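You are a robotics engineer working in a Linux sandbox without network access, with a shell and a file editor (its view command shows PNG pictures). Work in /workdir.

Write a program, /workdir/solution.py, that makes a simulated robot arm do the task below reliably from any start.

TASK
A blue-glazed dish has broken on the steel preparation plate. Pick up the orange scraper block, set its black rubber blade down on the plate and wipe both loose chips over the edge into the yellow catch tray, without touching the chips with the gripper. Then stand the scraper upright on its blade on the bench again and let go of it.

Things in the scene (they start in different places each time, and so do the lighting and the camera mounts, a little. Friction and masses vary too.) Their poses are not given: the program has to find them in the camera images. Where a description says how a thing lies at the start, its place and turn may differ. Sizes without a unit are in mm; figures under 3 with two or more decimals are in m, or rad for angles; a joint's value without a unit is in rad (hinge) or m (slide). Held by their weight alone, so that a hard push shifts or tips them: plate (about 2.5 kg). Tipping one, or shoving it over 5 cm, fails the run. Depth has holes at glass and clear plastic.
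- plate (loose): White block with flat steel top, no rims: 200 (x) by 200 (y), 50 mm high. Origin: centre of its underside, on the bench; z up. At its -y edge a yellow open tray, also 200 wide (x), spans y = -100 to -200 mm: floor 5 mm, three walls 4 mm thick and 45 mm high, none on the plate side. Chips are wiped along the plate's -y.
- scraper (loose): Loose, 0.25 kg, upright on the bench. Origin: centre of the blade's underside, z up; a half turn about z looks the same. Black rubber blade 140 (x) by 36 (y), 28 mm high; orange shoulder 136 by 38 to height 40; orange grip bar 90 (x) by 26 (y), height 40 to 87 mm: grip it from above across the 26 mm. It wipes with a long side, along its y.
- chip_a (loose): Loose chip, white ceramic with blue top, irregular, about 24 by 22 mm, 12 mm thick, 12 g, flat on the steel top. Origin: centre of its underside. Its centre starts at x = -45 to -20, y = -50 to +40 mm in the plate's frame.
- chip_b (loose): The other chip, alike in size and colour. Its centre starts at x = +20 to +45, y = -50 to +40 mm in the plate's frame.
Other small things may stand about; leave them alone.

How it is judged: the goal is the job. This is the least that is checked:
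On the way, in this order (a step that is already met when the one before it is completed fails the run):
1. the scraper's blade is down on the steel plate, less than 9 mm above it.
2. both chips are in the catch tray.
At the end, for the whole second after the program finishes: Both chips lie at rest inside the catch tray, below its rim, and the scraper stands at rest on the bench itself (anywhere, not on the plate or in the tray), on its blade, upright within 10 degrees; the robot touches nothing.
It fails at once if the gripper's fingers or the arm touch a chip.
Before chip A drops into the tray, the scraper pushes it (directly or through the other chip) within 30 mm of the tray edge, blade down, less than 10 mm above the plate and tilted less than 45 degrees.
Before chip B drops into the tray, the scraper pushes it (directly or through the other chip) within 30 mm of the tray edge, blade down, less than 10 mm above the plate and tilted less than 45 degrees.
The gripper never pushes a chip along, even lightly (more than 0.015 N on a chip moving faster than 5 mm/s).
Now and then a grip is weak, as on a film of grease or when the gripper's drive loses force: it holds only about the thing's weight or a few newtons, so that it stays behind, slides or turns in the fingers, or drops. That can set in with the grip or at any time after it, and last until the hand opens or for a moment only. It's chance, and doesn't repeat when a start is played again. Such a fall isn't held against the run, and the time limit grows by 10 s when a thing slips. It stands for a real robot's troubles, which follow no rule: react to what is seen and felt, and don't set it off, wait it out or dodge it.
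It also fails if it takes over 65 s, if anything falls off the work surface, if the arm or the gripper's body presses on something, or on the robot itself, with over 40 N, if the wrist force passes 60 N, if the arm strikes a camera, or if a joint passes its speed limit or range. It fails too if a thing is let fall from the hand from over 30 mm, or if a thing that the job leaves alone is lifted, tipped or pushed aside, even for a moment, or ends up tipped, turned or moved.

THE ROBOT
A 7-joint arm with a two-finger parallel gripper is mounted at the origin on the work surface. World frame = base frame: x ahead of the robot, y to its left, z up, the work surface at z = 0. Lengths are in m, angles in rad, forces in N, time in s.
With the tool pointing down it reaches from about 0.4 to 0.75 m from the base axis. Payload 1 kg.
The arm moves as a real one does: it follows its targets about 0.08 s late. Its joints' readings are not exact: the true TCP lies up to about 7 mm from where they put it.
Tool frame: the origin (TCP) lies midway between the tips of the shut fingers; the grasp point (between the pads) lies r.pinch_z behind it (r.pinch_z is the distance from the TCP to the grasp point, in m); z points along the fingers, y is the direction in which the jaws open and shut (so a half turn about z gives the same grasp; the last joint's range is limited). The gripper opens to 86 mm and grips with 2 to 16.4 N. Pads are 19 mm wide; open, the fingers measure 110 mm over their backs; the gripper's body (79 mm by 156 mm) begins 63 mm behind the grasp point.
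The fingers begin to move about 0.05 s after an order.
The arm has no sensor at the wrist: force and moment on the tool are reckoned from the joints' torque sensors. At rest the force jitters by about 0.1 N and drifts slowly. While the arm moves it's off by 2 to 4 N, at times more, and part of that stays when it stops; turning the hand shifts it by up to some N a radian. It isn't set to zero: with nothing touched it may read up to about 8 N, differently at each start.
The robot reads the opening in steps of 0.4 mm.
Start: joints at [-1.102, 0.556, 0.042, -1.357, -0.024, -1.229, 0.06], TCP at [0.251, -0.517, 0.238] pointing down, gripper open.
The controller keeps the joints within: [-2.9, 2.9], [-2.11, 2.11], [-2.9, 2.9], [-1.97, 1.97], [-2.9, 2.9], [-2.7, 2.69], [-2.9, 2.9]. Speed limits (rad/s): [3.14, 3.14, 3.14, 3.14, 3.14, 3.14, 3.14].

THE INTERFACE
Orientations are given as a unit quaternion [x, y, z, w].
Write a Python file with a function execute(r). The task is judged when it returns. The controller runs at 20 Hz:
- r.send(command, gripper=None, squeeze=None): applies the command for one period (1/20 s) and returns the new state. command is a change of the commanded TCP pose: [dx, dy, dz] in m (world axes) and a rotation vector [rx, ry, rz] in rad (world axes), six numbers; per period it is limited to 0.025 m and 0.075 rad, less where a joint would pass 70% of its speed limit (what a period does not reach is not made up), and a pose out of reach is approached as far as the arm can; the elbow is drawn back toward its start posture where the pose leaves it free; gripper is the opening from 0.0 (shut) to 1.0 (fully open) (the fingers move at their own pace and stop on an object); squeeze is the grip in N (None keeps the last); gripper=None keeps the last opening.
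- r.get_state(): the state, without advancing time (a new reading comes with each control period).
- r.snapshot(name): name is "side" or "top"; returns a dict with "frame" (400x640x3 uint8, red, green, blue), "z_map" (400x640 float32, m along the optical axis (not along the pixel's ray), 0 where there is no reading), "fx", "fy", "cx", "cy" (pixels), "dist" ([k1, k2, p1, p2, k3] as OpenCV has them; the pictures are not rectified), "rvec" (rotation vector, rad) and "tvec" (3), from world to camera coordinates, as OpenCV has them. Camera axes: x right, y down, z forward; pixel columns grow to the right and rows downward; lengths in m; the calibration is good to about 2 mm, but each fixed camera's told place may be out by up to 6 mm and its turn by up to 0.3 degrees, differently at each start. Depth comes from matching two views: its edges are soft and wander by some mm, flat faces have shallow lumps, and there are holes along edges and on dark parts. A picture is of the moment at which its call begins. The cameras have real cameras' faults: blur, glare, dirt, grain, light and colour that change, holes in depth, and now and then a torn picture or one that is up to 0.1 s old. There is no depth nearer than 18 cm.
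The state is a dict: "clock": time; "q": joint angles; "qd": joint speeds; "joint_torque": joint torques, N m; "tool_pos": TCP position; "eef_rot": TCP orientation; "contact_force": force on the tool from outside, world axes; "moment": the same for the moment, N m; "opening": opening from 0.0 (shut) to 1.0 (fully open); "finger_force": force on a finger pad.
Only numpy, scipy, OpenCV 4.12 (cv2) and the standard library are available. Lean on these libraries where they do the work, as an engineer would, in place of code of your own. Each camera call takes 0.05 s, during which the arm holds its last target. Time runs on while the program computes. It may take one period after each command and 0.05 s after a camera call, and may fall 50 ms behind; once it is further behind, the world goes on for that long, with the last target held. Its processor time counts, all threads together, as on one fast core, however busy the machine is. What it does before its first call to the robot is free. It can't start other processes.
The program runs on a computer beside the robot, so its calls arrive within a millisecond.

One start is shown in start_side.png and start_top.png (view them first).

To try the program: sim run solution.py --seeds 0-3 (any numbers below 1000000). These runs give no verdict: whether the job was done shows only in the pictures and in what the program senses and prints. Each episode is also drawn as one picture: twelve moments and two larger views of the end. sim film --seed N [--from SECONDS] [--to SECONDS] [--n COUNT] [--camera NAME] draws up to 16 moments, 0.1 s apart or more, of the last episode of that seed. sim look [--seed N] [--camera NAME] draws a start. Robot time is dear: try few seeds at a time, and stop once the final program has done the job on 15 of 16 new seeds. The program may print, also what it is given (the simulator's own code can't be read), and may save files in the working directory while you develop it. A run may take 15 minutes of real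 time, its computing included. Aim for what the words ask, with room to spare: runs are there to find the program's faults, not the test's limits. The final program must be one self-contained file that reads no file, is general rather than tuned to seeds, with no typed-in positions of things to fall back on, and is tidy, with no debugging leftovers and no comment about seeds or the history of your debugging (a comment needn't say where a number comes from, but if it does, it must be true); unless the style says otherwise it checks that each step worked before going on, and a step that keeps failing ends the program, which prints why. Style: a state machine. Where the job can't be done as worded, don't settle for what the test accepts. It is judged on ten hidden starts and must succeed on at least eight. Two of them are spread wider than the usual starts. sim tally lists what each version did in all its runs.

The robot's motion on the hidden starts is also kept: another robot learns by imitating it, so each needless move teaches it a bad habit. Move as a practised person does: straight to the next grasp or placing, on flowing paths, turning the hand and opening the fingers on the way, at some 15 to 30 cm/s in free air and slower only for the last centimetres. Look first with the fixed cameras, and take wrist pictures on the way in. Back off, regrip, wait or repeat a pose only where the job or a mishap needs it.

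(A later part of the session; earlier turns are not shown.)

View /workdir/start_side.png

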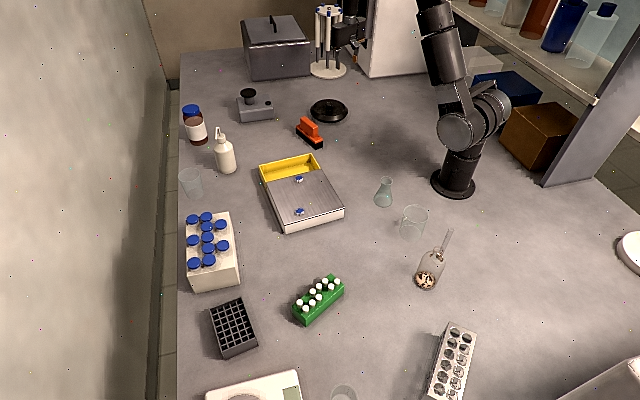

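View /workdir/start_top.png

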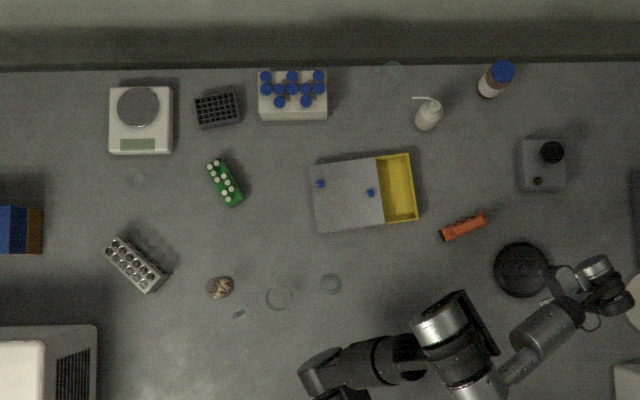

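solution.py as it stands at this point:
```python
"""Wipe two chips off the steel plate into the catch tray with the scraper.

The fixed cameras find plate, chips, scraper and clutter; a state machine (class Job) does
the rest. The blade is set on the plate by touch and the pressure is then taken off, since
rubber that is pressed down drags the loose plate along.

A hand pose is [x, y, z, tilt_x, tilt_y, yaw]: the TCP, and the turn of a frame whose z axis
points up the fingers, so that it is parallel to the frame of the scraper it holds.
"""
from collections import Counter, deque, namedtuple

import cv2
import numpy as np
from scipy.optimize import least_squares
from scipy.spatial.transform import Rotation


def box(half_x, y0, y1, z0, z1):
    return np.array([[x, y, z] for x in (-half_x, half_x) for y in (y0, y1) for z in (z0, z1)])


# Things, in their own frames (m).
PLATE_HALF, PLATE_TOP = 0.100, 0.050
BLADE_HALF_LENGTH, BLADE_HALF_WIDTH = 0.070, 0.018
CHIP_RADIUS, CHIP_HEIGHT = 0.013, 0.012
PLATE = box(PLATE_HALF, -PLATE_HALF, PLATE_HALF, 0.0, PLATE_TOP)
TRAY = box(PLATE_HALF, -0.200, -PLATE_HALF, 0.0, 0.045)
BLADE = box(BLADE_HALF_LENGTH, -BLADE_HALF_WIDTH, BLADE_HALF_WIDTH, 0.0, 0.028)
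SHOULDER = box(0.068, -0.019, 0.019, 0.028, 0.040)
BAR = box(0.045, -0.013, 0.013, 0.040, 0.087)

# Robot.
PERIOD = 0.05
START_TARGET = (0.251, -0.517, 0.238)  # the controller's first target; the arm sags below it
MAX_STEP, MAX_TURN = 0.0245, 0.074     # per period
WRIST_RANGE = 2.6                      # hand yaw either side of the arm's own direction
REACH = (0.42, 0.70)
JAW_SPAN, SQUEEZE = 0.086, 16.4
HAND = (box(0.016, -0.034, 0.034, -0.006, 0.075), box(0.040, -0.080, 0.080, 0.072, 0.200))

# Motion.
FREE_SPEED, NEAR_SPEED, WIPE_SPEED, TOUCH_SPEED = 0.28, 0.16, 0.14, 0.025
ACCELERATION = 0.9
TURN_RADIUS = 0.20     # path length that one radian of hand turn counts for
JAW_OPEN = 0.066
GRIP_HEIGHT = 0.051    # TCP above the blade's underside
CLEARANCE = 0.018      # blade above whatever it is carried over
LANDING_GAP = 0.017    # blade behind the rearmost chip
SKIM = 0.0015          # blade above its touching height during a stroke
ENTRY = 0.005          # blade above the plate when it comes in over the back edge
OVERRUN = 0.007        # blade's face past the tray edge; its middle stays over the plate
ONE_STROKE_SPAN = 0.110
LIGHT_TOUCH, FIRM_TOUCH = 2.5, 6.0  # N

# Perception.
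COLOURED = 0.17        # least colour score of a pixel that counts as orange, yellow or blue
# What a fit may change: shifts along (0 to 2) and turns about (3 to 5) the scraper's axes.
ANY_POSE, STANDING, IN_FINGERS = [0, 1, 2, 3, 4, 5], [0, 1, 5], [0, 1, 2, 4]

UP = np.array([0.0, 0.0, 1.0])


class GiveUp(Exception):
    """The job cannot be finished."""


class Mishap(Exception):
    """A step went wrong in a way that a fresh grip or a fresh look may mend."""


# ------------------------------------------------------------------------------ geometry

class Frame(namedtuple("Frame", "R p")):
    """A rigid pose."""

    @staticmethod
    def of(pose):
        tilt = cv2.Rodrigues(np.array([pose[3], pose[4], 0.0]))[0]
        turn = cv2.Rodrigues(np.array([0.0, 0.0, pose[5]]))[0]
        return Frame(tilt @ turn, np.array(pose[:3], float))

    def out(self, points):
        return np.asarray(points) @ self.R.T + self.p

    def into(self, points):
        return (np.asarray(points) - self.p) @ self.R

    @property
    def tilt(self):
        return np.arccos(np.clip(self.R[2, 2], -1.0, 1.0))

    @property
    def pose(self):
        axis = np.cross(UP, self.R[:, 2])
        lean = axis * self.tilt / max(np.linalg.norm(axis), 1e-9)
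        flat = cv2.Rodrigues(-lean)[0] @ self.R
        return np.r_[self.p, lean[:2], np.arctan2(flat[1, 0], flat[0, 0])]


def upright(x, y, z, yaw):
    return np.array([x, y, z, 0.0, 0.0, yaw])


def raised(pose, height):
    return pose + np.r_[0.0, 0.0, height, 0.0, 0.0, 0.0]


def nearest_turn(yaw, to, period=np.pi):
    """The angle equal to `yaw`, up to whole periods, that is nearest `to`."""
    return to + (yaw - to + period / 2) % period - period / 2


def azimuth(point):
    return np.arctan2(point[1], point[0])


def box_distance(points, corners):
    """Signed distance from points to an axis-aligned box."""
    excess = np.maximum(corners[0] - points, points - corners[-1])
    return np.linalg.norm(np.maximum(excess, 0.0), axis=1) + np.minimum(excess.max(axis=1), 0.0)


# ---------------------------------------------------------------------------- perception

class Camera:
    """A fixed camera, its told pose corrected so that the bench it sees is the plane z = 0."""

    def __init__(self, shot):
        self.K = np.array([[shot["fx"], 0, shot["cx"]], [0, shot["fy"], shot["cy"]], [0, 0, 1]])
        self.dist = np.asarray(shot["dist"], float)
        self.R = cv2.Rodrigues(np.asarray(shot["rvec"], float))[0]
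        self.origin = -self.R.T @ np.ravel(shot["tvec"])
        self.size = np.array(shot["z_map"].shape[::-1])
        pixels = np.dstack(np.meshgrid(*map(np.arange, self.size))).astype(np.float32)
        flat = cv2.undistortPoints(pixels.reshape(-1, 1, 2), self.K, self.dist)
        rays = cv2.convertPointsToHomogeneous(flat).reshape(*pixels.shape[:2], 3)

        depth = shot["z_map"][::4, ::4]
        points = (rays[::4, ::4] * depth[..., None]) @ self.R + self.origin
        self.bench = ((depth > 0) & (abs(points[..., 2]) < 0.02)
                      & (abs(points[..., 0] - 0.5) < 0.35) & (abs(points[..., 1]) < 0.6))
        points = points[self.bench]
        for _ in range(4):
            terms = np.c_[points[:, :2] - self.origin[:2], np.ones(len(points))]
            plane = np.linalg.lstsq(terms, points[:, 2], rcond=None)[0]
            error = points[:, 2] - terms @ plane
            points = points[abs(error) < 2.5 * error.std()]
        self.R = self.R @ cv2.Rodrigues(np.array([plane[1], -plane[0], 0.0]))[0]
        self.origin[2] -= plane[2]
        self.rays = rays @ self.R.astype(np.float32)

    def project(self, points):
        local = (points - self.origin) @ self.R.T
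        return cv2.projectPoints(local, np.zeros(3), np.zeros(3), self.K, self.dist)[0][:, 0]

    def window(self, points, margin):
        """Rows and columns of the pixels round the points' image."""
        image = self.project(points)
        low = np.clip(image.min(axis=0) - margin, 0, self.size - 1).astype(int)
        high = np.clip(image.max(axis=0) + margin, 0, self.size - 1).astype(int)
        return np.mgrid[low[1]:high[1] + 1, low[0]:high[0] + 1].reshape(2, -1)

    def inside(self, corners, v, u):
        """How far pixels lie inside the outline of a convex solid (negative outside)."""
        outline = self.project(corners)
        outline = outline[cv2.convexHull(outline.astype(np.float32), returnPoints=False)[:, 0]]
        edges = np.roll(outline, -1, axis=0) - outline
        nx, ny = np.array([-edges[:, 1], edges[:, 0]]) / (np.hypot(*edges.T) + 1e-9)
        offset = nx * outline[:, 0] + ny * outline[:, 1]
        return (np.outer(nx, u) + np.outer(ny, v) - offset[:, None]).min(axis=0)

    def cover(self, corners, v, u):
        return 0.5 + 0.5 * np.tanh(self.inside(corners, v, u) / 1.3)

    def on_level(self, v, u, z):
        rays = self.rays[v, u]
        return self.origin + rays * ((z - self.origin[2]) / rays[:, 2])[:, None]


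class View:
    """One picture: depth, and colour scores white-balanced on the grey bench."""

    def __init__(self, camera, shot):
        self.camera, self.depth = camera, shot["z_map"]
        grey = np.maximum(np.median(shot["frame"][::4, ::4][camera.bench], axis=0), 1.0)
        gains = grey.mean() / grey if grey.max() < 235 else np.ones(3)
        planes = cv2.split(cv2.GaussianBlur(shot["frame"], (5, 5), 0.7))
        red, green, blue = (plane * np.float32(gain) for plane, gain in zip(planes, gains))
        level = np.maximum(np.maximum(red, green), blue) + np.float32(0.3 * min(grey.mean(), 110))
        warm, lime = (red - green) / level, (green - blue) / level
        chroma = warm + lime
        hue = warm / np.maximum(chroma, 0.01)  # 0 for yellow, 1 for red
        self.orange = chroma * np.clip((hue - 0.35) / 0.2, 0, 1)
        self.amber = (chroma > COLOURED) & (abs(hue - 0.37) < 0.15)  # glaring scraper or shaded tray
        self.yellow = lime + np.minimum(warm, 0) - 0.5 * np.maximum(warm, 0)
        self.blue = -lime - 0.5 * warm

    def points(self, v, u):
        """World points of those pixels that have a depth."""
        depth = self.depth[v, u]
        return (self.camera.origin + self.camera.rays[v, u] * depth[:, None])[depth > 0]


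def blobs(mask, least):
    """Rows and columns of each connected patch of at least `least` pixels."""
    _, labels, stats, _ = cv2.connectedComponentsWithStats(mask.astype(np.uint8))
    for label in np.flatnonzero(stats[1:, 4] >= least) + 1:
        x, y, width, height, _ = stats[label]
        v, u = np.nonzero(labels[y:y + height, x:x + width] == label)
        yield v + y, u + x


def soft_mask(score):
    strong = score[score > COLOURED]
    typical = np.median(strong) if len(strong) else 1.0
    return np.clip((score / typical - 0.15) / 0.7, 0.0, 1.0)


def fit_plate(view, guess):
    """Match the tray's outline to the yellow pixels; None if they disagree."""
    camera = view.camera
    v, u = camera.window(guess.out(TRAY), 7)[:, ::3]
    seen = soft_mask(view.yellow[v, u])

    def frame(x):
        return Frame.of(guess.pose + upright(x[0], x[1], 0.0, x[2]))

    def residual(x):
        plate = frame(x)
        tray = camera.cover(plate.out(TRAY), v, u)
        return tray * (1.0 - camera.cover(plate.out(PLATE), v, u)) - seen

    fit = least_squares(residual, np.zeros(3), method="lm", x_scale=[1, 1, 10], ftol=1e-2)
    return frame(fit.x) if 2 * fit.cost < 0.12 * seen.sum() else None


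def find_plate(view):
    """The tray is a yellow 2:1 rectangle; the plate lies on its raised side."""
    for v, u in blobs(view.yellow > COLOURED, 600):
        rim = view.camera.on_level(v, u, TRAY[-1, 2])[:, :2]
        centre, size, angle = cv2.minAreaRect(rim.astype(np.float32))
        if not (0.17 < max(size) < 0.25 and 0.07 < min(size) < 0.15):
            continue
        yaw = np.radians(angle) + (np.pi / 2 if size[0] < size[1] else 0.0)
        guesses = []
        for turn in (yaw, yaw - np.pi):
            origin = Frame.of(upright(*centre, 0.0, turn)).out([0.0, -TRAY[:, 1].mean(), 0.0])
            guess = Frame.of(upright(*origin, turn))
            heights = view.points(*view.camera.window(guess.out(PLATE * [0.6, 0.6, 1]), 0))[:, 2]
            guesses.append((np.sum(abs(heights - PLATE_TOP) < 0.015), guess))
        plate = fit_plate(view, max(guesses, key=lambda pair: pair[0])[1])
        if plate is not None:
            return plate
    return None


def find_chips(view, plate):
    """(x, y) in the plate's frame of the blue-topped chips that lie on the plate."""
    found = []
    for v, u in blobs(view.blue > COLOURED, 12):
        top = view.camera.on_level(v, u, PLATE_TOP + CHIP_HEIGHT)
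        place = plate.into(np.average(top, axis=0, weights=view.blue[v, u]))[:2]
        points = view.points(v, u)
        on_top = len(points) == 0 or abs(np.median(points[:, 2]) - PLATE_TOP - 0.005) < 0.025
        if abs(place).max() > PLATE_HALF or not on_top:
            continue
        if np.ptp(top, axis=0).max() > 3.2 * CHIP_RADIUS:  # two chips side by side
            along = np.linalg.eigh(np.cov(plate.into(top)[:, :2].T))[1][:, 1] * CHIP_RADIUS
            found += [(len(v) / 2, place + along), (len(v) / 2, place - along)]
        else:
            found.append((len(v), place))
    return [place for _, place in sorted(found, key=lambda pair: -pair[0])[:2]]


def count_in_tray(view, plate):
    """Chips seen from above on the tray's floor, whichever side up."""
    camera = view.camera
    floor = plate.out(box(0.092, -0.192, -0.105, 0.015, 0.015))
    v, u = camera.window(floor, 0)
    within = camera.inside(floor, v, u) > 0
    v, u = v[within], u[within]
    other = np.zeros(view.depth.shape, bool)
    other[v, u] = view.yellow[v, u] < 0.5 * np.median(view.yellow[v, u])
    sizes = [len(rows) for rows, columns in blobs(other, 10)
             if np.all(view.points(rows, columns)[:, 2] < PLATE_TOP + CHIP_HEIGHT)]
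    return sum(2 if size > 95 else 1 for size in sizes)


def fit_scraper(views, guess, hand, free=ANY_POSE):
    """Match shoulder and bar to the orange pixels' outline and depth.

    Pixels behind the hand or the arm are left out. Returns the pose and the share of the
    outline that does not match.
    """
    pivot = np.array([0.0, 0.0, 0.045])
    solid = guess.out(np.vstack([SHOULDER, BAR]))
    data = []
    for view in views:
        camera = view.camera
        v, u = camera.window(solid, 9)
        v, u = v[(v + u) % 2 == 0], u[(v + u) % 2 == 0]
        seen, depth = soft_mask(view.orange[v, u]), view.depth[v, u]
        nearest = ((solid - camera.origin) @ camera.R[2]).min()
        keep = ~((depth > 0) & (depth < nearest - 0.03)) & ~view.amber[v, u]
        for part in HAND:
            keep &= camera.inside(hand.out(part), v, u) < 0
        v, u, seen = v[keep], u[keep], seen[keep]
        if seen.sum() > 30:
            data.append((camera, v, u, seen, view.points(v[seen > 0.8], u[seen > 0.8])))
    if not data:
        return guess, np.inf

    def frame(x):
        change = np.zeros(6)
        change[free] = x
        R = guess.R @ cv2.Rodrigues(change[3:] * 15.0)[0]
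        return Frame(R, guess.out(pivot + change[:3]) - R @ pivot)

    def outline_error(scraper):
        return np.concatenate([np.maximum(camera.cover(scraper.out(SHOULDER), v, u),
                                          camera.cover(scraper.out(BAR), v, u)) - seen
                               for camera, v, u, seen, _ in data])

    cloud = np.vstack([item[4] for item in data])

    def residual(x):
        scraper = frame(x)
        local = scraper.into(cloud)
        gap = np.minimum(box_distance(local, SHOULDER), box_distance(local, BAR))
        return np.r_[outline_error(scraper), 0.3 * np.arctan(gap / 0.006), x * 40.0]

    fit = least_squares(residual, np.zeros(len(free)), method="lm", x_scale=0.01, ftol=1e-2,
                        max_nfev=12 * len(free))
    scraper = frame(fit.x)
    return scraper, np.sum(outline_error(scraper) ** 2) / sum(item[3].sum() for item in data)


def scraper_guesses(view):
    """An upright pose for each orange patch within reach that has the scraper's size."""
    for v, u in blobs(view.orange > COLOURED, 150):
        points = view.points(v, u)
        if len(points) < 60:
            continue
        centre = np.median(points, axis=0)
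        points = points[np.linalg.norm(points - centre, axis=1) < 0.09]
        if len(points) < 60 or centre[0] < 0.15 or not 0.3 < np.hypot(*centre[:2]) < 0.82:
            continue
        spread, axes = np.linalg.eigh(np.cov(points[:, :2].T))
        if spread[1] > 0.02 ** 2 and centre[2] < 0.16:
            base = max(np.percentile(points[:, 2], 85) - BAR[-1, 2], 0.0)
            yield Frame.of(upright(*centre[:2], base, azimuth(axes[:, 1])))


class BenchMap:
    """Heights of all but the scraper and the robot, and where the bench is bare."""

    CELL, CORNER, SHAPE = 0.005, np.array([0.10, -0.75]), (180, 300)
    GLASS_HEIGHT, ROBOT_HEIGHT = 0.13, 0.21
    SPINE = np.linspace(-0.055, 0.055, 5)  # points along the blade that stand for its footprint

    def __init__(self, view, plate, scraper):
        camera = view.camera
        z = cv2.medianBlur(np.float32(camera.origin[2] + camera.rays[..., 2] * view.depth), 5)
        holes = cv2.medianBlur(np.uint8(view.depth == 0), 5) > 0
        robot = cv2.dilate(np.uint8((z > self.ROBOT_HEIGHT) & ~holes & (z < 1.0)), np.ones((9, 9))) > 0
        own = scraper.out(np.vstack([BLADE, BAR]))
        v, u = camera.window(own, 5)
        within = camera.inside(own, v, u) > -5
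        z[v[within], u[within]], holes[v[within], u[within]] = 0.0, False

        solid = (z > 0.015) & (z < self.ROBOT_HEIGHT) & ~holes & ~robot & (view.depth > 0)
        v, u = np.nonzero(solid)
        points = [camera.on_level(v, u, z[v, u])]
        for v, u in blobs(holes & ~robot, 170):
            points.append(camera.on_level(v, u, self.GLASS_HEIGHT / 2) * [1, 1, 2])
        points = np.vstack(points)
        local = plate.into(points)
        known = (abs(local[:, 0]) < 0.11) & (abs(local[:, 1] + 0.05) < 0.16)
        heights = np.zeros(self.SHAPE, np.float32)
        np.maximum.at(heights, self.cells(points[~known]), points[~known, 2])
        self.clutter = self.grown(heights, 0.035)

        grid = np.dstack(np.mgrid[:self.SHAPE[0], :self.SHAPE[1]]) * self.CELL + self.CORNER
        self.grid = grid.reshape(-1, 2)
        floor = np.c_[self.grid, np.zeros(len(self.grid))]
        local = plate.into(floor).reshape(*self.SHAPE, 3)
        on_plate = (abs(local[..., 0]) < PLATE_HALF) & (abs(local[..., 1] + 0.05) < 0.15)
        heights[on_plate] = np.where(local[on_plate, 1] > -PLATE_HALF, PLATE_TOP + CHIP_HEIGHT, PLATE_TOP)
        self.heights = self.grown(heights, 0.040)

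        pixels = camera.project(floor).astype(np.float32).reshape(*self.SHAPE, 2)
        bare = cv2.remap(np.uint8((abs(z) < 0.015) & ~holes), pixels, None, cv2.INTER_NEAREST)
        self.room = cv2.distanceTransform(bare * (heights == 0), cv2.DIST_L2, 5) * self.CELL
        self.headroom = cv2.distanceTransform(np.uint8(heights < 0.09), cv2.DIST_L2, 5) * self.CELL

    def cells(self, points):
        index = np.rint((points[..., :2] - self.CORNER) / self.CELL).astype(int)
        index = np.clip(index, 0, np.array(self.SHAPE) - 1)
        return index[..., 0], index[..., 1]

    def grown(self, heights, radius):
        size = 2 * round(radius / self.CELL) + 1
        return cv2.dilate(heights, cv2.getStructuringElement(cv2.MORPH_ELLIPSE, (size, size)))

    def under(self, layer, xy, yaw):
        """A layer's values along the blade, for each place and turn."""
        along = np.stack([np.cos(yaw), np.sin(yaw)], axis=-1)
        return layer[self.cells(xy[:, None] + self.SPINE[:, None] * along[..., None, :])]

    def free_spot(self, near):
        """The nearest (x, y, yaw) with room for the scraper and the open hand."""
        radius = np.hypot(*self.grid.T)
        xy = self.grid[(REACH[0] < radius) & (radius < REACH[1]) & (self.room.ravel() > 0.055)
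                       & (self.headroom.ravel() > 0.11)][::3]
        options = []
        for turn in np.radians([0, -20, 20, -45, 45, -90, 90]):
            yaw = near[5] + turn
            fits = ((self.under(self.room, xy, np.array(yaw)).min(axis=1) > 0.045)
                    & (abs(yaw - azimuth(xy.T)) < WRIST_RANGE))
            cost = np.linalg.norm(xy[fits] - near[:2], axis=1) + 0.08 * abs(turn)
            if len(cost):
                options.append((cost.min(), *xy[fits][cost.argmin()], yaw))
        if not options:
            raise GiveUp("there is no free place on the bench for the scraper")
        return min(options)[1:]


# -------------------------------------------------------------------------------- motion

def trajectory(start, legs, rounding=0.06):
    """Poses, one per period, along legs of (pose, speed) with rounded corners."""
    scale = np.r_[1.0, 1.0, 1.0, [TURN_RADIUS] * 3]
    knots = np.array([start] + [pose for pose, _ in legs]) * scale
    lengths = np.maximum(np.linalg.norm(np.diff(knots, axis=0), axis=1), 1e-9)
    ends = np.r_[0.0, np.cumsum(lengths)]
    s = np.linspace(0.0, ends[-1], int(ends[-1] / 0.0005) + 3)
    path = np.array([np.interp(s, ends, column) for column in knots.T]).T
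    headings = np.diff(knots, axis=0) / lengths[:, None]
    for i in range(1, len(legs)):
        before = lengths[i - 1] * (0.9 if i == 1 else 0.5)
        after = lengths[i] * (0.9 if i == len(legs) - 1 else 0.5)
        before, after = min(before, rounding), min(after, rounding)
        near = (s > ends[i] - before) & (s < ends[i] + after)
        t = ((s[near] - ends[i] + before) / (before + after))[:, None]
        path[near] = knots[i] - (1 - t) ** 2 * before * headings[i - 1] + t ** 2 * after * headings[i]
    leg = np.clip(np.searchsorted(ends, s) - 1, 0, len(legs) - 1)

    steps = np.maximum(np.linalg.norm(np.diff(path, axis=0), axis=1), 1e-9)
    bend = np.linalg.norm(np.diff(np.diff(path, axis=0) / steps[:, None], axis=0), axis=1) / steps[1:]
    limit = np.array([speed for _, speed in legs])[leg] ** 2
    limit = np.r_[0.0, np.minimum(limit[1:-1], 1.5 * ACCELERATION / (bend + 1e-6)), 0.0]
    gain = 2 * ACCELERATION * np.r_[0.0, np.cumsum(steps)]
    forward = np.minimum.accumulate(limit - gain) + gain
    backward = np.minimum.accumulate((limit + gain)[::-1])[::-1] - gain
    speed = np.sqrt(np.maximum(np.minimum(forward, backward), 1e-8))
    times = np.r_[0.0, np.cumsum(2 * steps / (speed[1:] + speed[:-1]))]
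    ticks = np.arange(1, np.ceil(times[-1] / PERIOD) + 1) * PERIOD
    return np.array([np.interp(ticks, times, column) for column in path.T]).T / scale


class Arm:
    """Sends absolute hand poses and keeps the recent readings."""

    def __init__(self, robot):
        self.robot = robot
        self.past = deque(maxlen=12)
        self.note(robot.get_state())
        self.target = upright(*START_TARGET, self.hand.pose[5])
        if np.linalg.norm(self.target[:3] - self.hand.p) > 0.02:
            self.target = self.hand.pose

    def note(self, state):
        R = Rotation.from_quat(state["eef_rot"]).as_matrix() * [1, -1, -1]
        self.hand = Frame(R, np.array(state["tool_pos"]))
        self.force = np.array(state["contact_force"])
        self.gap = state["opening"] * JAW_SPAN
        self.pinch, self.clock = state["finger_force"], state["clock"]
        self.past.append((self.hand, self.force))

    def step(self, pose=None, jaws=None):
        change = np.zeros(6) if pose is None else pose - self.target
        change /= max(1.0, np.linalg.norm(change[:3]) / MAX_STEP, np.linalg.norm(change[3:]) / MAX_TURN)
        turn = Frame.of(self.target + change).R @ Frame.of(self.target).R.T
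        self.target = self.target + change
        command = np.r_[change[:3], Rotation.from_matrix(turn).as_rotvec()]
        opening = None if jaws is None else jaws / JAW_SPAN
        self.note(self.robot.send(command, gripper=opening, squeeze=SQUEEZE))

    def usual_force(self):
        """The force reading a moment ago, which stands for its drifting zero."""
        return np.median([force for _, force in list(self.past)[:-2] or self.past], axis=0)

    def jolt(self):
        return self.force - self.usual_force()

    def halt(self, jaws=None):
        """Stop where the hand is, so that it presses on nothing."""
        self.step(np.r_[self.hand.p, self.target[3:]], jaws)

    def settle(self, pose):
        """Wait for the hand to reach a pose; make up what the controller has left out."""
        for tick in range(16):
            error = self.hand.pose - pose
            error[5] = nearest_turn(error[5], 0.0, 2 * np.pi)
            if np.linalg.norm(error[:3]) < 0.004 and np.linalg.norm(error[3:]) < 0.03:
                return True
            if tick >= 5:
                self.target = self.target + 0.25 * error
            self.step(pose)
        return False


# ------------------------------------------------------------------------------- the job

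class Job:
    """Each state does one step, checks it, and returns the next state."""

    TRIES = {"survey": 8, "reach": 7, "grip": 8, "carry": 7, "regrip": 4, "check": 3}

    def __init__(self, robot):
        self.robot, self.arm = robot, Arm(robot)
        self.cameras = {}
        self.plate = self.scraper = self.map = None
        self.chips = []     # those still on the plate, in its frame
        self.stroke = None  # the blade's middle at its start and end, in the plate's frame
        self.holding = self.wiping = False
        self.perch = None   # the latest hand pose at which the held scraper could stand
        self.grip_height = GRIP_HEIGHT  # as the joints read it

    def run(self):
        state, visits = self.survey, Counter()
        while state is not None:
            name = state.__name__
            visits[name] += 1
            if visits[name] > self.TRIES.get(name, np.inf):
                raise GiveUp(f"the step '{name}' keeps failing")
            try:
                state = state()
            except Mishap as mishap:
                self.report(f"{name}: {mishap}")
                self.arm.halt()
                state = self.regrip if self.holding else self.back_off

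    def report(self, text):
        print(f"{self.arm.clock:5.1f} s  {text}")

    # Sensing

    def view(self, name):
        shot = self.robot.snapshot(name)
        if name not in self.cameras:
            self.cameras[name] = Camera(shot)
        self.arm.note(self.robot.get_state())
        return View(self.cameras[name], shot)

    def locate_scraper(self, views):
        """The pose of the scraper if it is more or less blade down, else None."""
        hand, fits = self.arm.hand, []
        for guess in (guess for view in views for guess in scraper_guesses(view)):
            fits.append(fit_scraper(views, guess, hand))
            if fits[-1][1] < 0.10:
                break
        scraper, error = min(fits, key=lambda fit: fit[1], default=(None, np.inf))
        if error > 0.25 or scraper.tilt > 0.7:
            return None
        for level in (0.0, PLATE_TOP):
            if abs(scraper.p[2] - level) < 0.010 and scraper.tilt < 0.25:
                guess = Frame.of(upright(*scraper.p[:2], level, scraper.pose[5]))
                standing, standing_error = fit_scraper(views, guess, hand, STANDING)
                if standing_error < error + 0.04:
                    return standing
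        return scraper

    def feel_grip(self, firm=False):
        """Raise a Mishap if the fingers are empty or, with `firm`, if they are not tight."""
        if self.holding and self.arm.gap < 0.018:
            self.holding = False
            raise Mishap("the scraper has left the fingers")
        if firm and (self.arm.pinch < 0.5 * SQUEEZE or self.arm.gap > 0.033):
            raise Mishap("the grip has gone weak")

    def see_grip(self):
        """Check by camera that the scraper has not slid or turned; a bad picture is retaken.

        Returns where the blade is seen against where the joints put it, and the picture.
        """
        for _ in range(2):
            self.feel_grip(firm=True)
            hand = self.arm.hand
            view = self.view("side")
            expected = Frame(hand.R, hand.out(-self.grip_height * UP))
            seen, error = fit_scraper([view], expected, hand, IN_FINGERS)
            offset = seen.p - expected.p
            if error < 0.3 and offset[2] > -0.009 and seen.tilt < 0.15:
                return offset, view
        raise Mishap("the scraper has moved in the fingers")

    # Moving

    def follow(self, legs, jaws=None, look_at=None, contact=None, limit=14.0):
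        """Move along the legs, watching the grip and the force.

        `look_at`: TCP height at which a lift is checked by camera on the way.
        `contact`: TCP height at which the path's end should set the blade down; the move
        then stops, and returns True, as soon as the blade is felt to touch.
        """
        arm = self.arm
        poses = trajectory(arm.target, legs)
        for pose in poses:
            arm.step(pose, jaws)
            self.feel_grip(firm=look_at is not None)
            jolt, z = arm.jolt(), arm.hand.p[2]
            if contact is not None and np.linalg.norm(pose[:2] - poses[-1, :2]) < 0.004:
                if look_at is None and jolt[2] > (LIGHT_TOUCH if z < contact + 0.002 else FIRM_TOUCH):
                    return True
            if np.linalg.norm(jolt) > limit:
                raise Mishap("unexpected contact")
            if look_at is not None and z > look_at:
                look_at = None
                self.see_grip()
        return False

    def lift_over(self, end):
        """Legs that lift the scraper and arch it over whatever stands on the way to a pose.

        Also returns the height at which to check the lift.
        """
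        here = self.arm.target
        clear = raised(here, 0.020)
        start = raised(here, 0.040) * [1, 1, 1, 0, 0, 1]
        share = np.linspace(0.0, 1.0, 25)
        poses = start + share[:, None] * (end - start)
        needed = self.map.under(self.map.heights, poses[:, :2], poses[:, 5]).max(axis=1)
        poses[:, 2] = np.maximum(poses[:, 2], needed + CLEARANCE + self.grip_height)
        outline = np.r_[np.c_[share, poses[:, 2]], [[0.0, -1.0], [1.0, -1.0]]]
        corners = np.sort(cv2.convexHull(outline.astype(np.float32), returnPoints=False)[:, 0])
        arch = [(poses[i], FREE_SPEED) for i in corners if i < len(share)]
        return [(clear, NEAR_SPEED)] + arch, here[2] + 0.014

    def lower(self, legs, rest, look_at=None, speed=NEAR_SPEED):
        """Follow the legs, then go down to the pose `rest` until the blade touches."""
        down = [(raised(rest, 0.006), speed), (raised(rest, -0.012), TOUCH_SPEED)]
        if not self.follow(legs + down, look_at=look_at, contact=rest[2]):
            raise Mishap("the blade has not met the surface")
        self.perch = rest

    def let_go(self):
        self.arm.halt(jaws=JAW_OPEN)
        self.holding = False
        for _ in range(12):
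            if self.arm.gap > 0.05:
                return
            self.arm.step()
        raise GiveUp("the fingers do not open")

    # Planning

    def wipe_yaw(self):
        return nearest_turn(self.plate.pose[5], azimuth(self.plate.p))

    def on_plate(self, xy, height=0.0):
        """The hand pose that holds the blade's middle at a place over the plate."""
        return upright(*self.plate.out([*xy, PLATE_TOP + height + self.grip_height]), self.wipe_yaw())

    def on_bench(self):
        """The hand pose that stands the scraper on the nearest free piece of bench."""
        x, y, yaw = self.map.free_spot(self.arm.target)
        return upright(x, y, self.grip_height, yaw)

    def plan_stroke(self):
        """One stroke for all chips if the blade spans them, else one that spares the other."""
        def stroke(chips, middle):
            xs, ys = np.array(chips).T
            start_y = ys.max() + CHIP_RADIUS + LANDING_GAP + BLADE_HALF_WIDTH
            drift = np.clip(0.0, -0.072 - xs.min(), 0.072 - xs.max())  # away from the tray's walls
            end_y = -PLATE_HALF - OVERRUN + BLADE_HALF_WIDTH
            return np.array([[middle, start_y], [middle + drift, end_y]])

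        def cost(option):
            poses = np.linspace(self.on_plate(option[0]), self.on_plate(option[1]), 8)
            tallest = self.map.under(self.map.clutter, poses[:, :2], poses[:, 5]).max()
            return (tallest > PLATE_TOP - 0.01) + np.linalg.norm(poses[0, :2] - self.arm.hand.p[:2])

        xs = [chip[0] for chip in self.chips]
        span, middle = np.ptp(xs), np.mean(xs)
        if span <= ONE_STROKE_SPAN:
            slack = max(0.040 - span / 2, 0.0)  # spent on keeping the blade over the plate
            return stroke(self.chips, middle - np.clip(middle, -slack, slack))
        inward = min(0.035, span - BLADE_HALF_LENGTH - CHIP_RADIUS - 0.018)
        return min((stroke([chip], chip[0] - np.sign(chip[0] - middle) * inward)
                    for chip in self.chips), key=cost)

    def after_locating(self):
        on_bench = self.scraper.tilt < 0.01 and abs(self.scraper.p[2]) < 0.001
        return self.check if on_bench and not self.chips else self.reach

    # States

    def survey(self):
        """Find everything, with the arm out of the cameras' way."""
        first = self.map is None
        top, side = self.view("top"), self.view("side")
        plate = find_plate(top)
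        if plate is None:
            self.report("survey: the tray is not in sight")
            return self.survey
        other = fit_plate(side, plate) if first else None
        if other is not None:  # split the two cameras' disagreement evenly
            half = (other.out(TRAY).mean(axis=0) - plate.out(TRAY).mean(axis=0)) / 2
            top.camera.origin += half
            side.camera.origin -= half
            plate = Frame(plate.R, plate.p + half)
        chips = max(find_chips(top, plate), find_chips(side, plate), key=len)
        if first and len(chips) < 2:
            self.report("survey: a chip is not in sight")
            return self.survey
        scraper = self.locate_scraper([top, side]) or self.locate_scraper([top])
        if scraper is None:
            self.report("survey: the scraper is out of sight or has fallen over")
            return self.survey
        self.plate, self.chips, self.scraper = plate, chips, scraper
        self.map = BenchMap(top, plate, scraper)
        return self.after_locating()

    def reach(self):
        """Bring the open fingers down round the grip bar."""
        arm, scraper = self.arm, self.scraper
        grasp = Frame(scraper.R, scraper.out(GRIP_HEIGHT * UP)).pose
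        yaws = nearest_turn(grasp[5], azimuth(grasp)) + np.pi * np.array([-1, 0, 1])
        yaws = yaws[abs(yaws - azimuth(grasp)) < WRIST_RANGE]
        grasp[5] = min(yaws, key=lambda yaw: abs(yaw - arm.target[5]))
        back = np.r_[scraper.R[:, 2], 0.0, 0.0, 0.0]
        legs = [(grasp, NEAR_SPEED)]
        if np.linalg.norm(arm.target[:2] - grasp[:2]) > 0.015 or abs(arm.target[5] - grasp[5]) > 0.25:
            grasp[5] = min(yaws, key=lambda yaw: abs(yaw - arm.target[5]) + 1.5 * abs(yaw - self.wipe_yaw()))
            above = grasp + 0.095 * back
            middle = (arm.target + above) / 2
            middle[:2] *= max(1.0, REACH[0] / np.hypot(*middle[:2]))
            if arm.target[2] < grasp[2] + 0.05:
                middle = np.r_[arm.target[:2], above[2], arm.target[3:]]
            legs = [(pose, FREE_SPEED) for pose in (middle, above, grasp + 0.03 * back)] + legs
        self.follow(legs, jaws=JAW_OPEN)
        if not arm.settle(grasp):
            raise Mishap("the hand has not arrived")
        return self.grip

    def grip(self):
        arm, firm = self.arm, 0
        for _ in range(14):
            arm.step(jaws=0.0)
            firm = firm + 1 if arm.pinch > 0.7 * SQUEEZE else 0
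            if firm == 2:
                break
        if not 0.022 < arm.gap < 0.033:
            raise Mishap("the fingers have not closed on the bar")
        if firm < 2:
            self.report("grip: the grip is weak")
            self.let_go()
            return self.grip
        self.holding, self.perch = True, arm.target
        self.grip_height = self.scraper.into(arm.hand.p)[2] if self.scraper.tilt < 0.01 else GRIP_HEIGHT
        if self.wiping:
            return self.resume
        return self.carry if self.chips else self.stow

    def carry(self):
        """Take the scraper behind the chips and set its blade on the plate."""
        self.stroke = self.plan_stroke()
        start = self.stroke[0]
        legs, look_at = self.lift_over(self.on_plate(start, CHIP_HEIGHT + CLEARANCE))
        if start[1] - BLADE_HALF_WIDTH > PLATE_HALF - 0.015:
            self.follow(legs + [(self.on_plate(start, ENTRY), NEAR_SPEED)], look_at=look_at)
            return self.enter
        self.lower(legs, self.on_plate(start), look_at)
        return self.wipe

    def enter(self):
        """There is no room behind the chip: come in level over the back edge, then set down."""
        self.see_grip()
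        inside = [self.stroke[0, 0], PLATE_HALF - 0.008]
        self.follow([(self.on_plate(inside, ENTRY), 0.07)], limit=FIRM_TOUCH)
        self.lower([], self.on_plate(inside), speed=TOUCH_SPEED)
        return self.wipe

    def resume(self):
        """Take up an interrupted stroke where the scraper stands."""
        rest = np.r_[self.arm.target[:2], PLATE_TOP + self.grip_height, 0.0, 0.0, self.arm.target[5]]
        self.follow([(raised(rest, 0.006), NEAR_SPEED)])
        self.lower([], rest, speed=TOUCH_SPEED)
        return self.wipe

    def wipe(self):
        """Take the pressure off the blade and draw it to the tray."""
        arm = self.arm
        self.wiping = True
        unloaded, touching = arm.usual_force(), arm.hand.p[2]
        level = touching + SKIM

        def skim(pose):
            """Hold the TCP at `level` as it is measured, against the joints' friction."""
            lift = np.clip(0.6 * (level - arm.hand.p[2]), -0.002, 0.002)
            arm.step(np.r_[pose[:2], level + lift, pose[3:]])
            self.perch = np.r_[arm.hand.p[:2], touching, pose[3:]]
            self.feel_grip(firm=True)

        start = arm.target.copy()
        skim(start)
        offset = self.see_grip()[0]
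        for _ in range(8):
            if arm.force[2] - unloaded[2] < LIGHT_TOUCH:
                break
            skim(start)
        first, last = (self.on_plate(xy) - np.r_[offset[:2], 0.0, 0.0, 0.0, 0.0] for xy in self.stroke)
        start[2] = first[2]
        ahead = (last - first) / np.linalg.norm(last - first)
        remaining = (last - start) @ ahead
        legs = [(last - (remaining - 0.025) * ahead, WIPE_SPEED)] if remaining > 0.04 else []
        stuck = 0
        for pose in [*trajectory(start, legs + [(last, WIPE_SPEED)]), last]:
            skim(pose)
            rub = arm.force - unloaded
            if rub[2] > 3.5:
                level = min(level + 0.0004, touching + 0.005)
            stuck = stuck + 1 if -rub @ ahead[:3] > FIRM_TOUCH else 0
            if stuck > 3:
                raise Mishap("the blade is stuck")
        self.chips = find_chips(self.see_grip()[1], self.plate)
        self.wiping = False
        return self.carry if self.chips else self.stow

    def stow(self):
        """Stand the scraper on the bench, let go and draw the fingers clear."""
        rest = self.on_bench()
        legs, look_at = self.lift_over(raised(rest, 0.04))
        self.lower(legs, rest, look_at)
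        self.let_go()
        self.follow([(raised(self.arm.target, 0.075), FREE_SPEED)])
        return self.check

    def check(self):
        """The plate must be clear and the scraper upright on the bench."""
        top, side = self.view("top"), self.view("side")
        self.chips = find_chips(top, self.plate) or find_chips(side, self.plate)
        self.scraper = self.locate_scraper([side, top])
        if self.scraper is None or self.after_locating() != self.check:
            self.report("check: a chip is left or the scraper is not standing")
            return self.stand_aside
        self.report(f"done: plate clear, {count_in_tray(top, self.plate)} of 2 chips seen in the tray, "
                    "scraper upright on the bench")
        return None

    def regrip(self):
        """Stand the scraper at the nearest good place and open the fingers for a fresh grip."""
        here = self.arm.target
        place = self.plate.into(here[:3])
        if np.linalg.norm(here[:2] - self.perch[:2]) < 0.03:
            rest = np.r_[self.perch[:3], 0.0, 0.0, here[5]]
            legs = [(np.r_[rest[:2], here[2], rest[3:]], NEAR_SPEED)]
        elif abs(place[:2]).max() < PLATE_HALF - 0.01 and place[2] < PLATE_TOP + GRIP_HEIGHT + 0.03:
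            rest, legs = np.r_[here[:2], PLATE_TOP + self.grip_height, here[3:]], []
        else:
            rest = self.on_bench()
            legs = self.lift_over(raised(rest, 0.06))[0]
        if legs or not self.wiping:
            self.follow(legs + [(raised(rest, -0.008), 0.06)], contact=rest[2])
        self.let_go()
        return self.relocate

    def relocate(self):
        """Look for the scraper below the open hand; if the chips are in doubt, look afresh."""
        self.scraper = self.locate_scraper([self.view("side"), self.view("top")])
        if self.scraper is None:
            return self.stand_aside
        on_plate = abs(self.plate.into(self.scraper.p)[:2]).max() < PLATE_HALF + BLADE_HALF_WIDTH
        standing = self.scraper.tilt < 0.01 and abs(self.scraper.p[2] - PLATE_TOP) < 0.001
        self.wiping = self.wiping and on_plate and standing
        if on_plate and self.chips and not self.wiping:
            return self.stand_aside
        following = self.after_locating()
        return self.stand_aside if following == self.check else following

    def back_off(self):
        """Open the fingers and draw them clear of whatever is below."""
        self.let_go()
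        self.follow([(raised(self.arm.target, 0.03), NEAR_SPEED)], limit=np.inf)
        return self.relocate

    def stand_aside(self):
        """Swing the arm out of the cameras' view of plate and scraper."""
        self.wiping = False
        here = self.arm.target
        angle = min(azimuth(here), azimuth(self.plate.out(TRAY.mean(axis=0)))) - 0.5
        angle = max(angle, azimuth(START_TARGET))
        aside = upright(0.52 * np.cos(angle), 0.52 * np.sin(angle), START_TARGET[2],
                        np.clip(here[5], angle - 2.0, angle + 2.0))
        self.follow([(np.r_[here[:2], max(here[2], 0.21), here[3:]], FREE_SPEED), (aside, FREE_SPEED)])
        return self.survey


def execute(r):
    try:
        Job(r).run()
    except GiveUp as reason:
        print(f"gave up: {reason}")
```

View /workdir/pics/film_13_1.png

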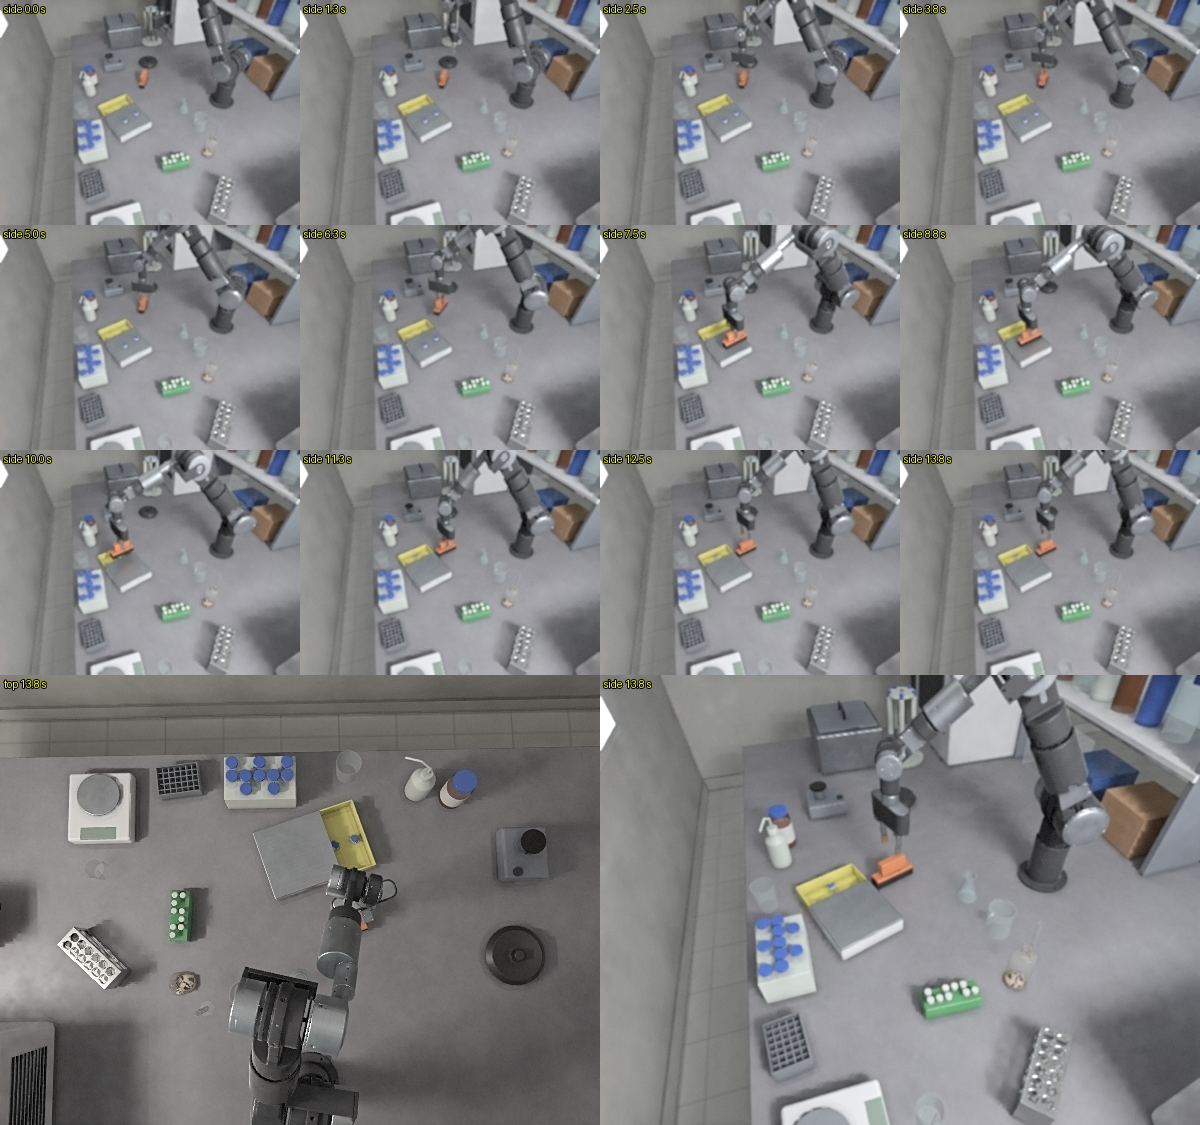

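```bash
cd /workdir; cat > ed0.py <<'E'
s=open('solution.py').read()
def rep(a,b):
    global s
    assert s.count(a)==1,(s.count(a),a); s=s.replace(a,b)
def save(): open('solution.py','w').write(s)
E
cat ed0.py - > ed.py <<'E'
rep('''        before = lengths[i - 1] * (0.9 if i == 1 else 0.5)
        after = lengths[i] * (0.9 if i == len(legs) - 1 else 0.5)
        before, after = min(before, rounding), min(after, rounding)
''','''        before, after = np.minimum(lengths[i - 1:i + 1] / 2, rounding)
''')
rep('''        clear = raised(here, 0.020)
        start = raised(here, 0.040) * [1, 1, 1, 0, 0, 1]
''','''        start = raised(here, 0.045) * [1, 1, 1, 0, 0, 1]
''')
rep('''        arch = [(poses[i], FREE_SPEED) for i in corners if i < len(share)]
        return [(clear, NEAR_SPEED)] + arch, here[2] + 0.014
''','''        legs = [(poses[i], FREE_SPEED if i else NEAR_SPEED) for i in corners if i < len(share)]
        return legs, here[2] + 0.014
''')
rep('''            hand = self.arm.hand
            view = self.view("side")
''','''            (earlier, _), (hand, _) = self.arm.past[-2], self.arm.past[-1]
            hand = Frame(hand.R, (hand.p + earlier.p) / 2)  # pictures lag the joints a little
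            view = self.view("side")
''')
rep('''        if not self.follow(legs + down, look_at=look_at, contact=rest[2]):
            raise Mishap("the blade has not met the surface")
        self.perch = rest
''','''        touched = self.follow(legs + down, look_at=look_at, contact=rest[2])
        self.perch = rest
        if not touched:
            raise Mishap("the blade was not felt to touch")
''')
rep("raised(rest, -0.012), TOUCH","raised(rest, -0.009), TOUCH")
rep('''        self.let_go()
        self.follow([(raised(self.arm.target, 0.075), FREE_SPEED)])
        return self.check
''','''        self.let_go()
        return self.withdraw

    def withdraw(self):
        """Draw the open fingers up, clear of the bar."""
        rise = BAR[-1, 2] + 0.04 - self.arm.target[2]
        if rise > 0.005:
            self.follow([(raised(self.arm.target, rise), FREE_SPEED)])
        return self.check
''')
rep('"""Stand the scraper on the bench, let go and draw the fingers clear."""','"""Stand the scraper on the bench and let go."""')
rep('''    def after_locating(self):
        on_bench = self.scraper.tilt < 0.01 and abs(self.scraper.p[2]) < 0.001
        return self.check if on_bench and not self.chips else self.reach
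''','''    def stands_at(self, level):
        scraper = self.scraper
        return scraper is not None and scraper.tilt < 0.01 and abs(scraper.p[2] - level) < 0.001

    def finished(self):
        return self.stands_at(0.0) and not self.chips
''')
rep('''        self.map = BenchMap(top, plate, scraper)
        return self.after_locating()''','''        self.map = BenchMap(top, plate, scraper)
        return self.check if self.finished() else self.reach''')
rep("if self.scraper is None or self.after_locating() != self.check:","if not self.finished():")
rep('''        standing = self.scraper.tilt < 0.01 and abs(self.scraper.p[2] - PLATE_TOP) < 0.001
        self.wiping = self.wiping and on_plate and standing
''','''        self.wiping = self.wiping and self.stands_at(PLATE_TOP)
''')
rep('''        following = self.after_locating()
        return self.stand_aside if following == self.check else following''','''        return self.withdraw if self.finished() else self.reach''')
rep('''        if legs or not self.wiping:
            self.follow(legs + [(raised(rest, -0.008), 0.06)], contact=rest[2])
''','''        if here[2] > rest[2] + 0.003:
            self.follow(legs + [(raised(rest, -0.003), 0.06)], contact=rest[2])
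''')
save()
E
python3 ed.py; cat solution.py harness.py > dev.py; sim run dev.py --seeds 3-8
```

```text
seed 3: ran (11.82 s, 0.12 s of it while the program computed)
  peaks (forces smoothed over 0.04 s; joint_speed as a share of its limit): {'wrist_N': 5.49, 'joint_speed': 0.3}
  printed:
       plate [ 0.615 -0.043  0.058] scraper [ 0.458 -0.357  0.     0.     0.     1.416] chips [-19.  67.  44. -59.]
       look 2.77 [ 2.  -4.7  0.3] tilt 1.4 err 0.04
       look 5.22 [ 5.9 -3.  -3.3] tilt 1.3 err 0.02
       look 6.17 [ 5.  -2.9 -1.4] tilt 0.6 err 0.02
       look 7.77 [ 4.4 -4.4 -0.7] tilt 0.7 err 0.24
       look 8.12 [ 4.8 -4.2  3.6] tilt 0.4 err 0.08
     10.5 s  done: plate clear, 2 of 2 chips seen in the tray, scraper upright on the bench
       plate moved [-2.  -1.8  0. ] 615_-43
seed 4: ran (11.18 s, 0.13 s of it while the program computed)
  peaks (forces smoothed over 0.04 s; joint_speed as a share of its limit): {'wrist_N': 6.29, 'joint_speed': 0.26}
  printed:
       plate [ 0.58   0.04  -0.295] scraper [ 0.571 -0.287  0.     0.     0.     1.457] chips [-15.   2.  50.  -2.]
       look 3.18 [ 4.1  0.1 -3.6] tilt 2.6 err 0.05
       look 5.68 [ 2.  -3.1 -0.6] tilt 0.3 err 0.07
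       look 7.13 [ 1.6 -3.   0.4] tilt 0.5 err 0.06
       look 7.48 [ 1.9 -3.7  2.4] tilt 0.5 err 0.07
      9.8 s  done: plate clear, 2 of 2 chips seen in the tray, scraper upright on the bench
       plate moved [-0.7 -0.4  0. ] 579_40
seed 5: ran (12.33 s, 0.13 s of it while the program computed)
  peaks (forces smoothed over 0.04 s; joint_speed as a share of its limit): {'wrist_N': 4.58, 'joint_speed': 0.28}
  printed:
       plate [ 0.577  0.01  -0.153] scraper [0.46  0.296 0.    0.    0.    2.589] chips [-47.  42. -46. -22.]
       look 4.73 [ 1.4 -0.1 -0.2] tilt 1.8 err 0.06
       look 6.38 [ 1.3 -1.5 -3.9] tilt 0.7 err 0.05
       look 8.18 [ 1.9 -2.8 -5.4] tilt 1.2 err 0.05
       look 8.53 [ 0.4  0.6 -6.2] tilt 1.0 err 0.06
     11.0 s  done: plate clear, 1 of 2 chips seen in the tray, scraper upright on the bench
       plate moved [-1.4 -1.   0. ] 576_10
seed 6: ran (12.57 s, 0.12 s of it while the program computed)
  peaks (forces smoothed over 0.04 s; joint_speed as a share of its limit): {'wrist_N': 8.41, 'joint_speed': 0.27}
  printed:
       plate [ 0.44   0.071 -0.08 ] scraper [0.512 0.452 0.    0.    0.    2.675] chips [  1. -18.  39. -55.]
       look 5.33 [3.3 2.9 3. ] tilt 0.8 err 0.03
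       look 7.38 [ 2.2  2.4 -1.8] tilt 0.4 err 0.03
       look 8.57 [ 2.9  0.8 -0.8] tilt 0.0 err 0.06
       look 8.93 [ 2.6 -0.2  2.8] tilt 0.5 err 0.04
     11.2 s  done: plate clear, 2 of 2 chips seen in the tray, scraper upright on the bench
       plate moved [ 0.6 -0.8  0. ] 440_71
seed 7: ran (12.43 s, 0.13 s of it while the program computed)
  peaks (forces smoothed over 0.04 s; joint_speed as a share of its limit): {'wrist_N': 8.12, 'joint_speed': 0.28}
  printed:
       plate [ 0.463  0.061 -0.187] scraper [ 0.455 -0.36   0.     0.     0.    -2.784] chips [69. 53.  7. 75.]
       look 3.13 [ 2.9 -6.3  2.5] tilt 0.6 err 0.03
       look 5.53 [ 4.9 -2.2 -2.6] tilt 1.5 err 0.03
       look 6.73 [ 4.3 -1.5 -0.8] tilt 0.1 err 0.02
       look 8.38 [ 5.2 -4.5 -0.8] tilt 0.2 err 0.02
       look 8.73 [ 5.7 -2.4  3.7] tilt 0.4 err 0.01
     11.1 s  done: plate clear, 2 of 2 chips seen in the tray, scraper upright on the bench
       plate moved [-1.4  0.3  0. ] 462_61
seed 8: ran (12.0 s, 0.1 s of it while the program computed)
  peaks (forces smoothed over 0.04 s; joint_speed as a share of its limit): {'wrist_N': 7.1, 'joint_speed': 0.4}
  printed:
       plate [0.571 0.084 0.203] scraper [0.55  0.302 0.    0.    0.    2.6  ] chips [-70. -54.  28.  44.]
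       look 4.80 [ 2.2  1.2 -5.6] tilt 1.2 err 0.03
       look 6.30 [-0.1 -6.5 -1.2] tilt 0.3 err 0.02
       look 7.95 [ 2.  -6.4 -1.3] tilt 1.2 err 0.03
       look 8.30 [ 2.5 -6.5  3.3] tilt 0.5 err 0.02
     10.7 s  done: plate clear, 2 of 2 chips seen in the tray, scraper upright on the bench
       plate moved [-1.1 -0.3  0. ] 571_84
seed 3 drawn, picture: /workdir/pics/film_19_3.png
seed 4 drawn, picture: /workdir/pics/film_19_4.png
seed 5 drawn, picture: /workdir/pics/film_19_5.png
seed 6 drawn, picture: /workdir/pics/film_19_6.png
seed 7 drawn, picture: /workdir/pics/film_19_7.png
seed 8 drawn, picture: /workdir/pics/film_19_8.png
6 run
```

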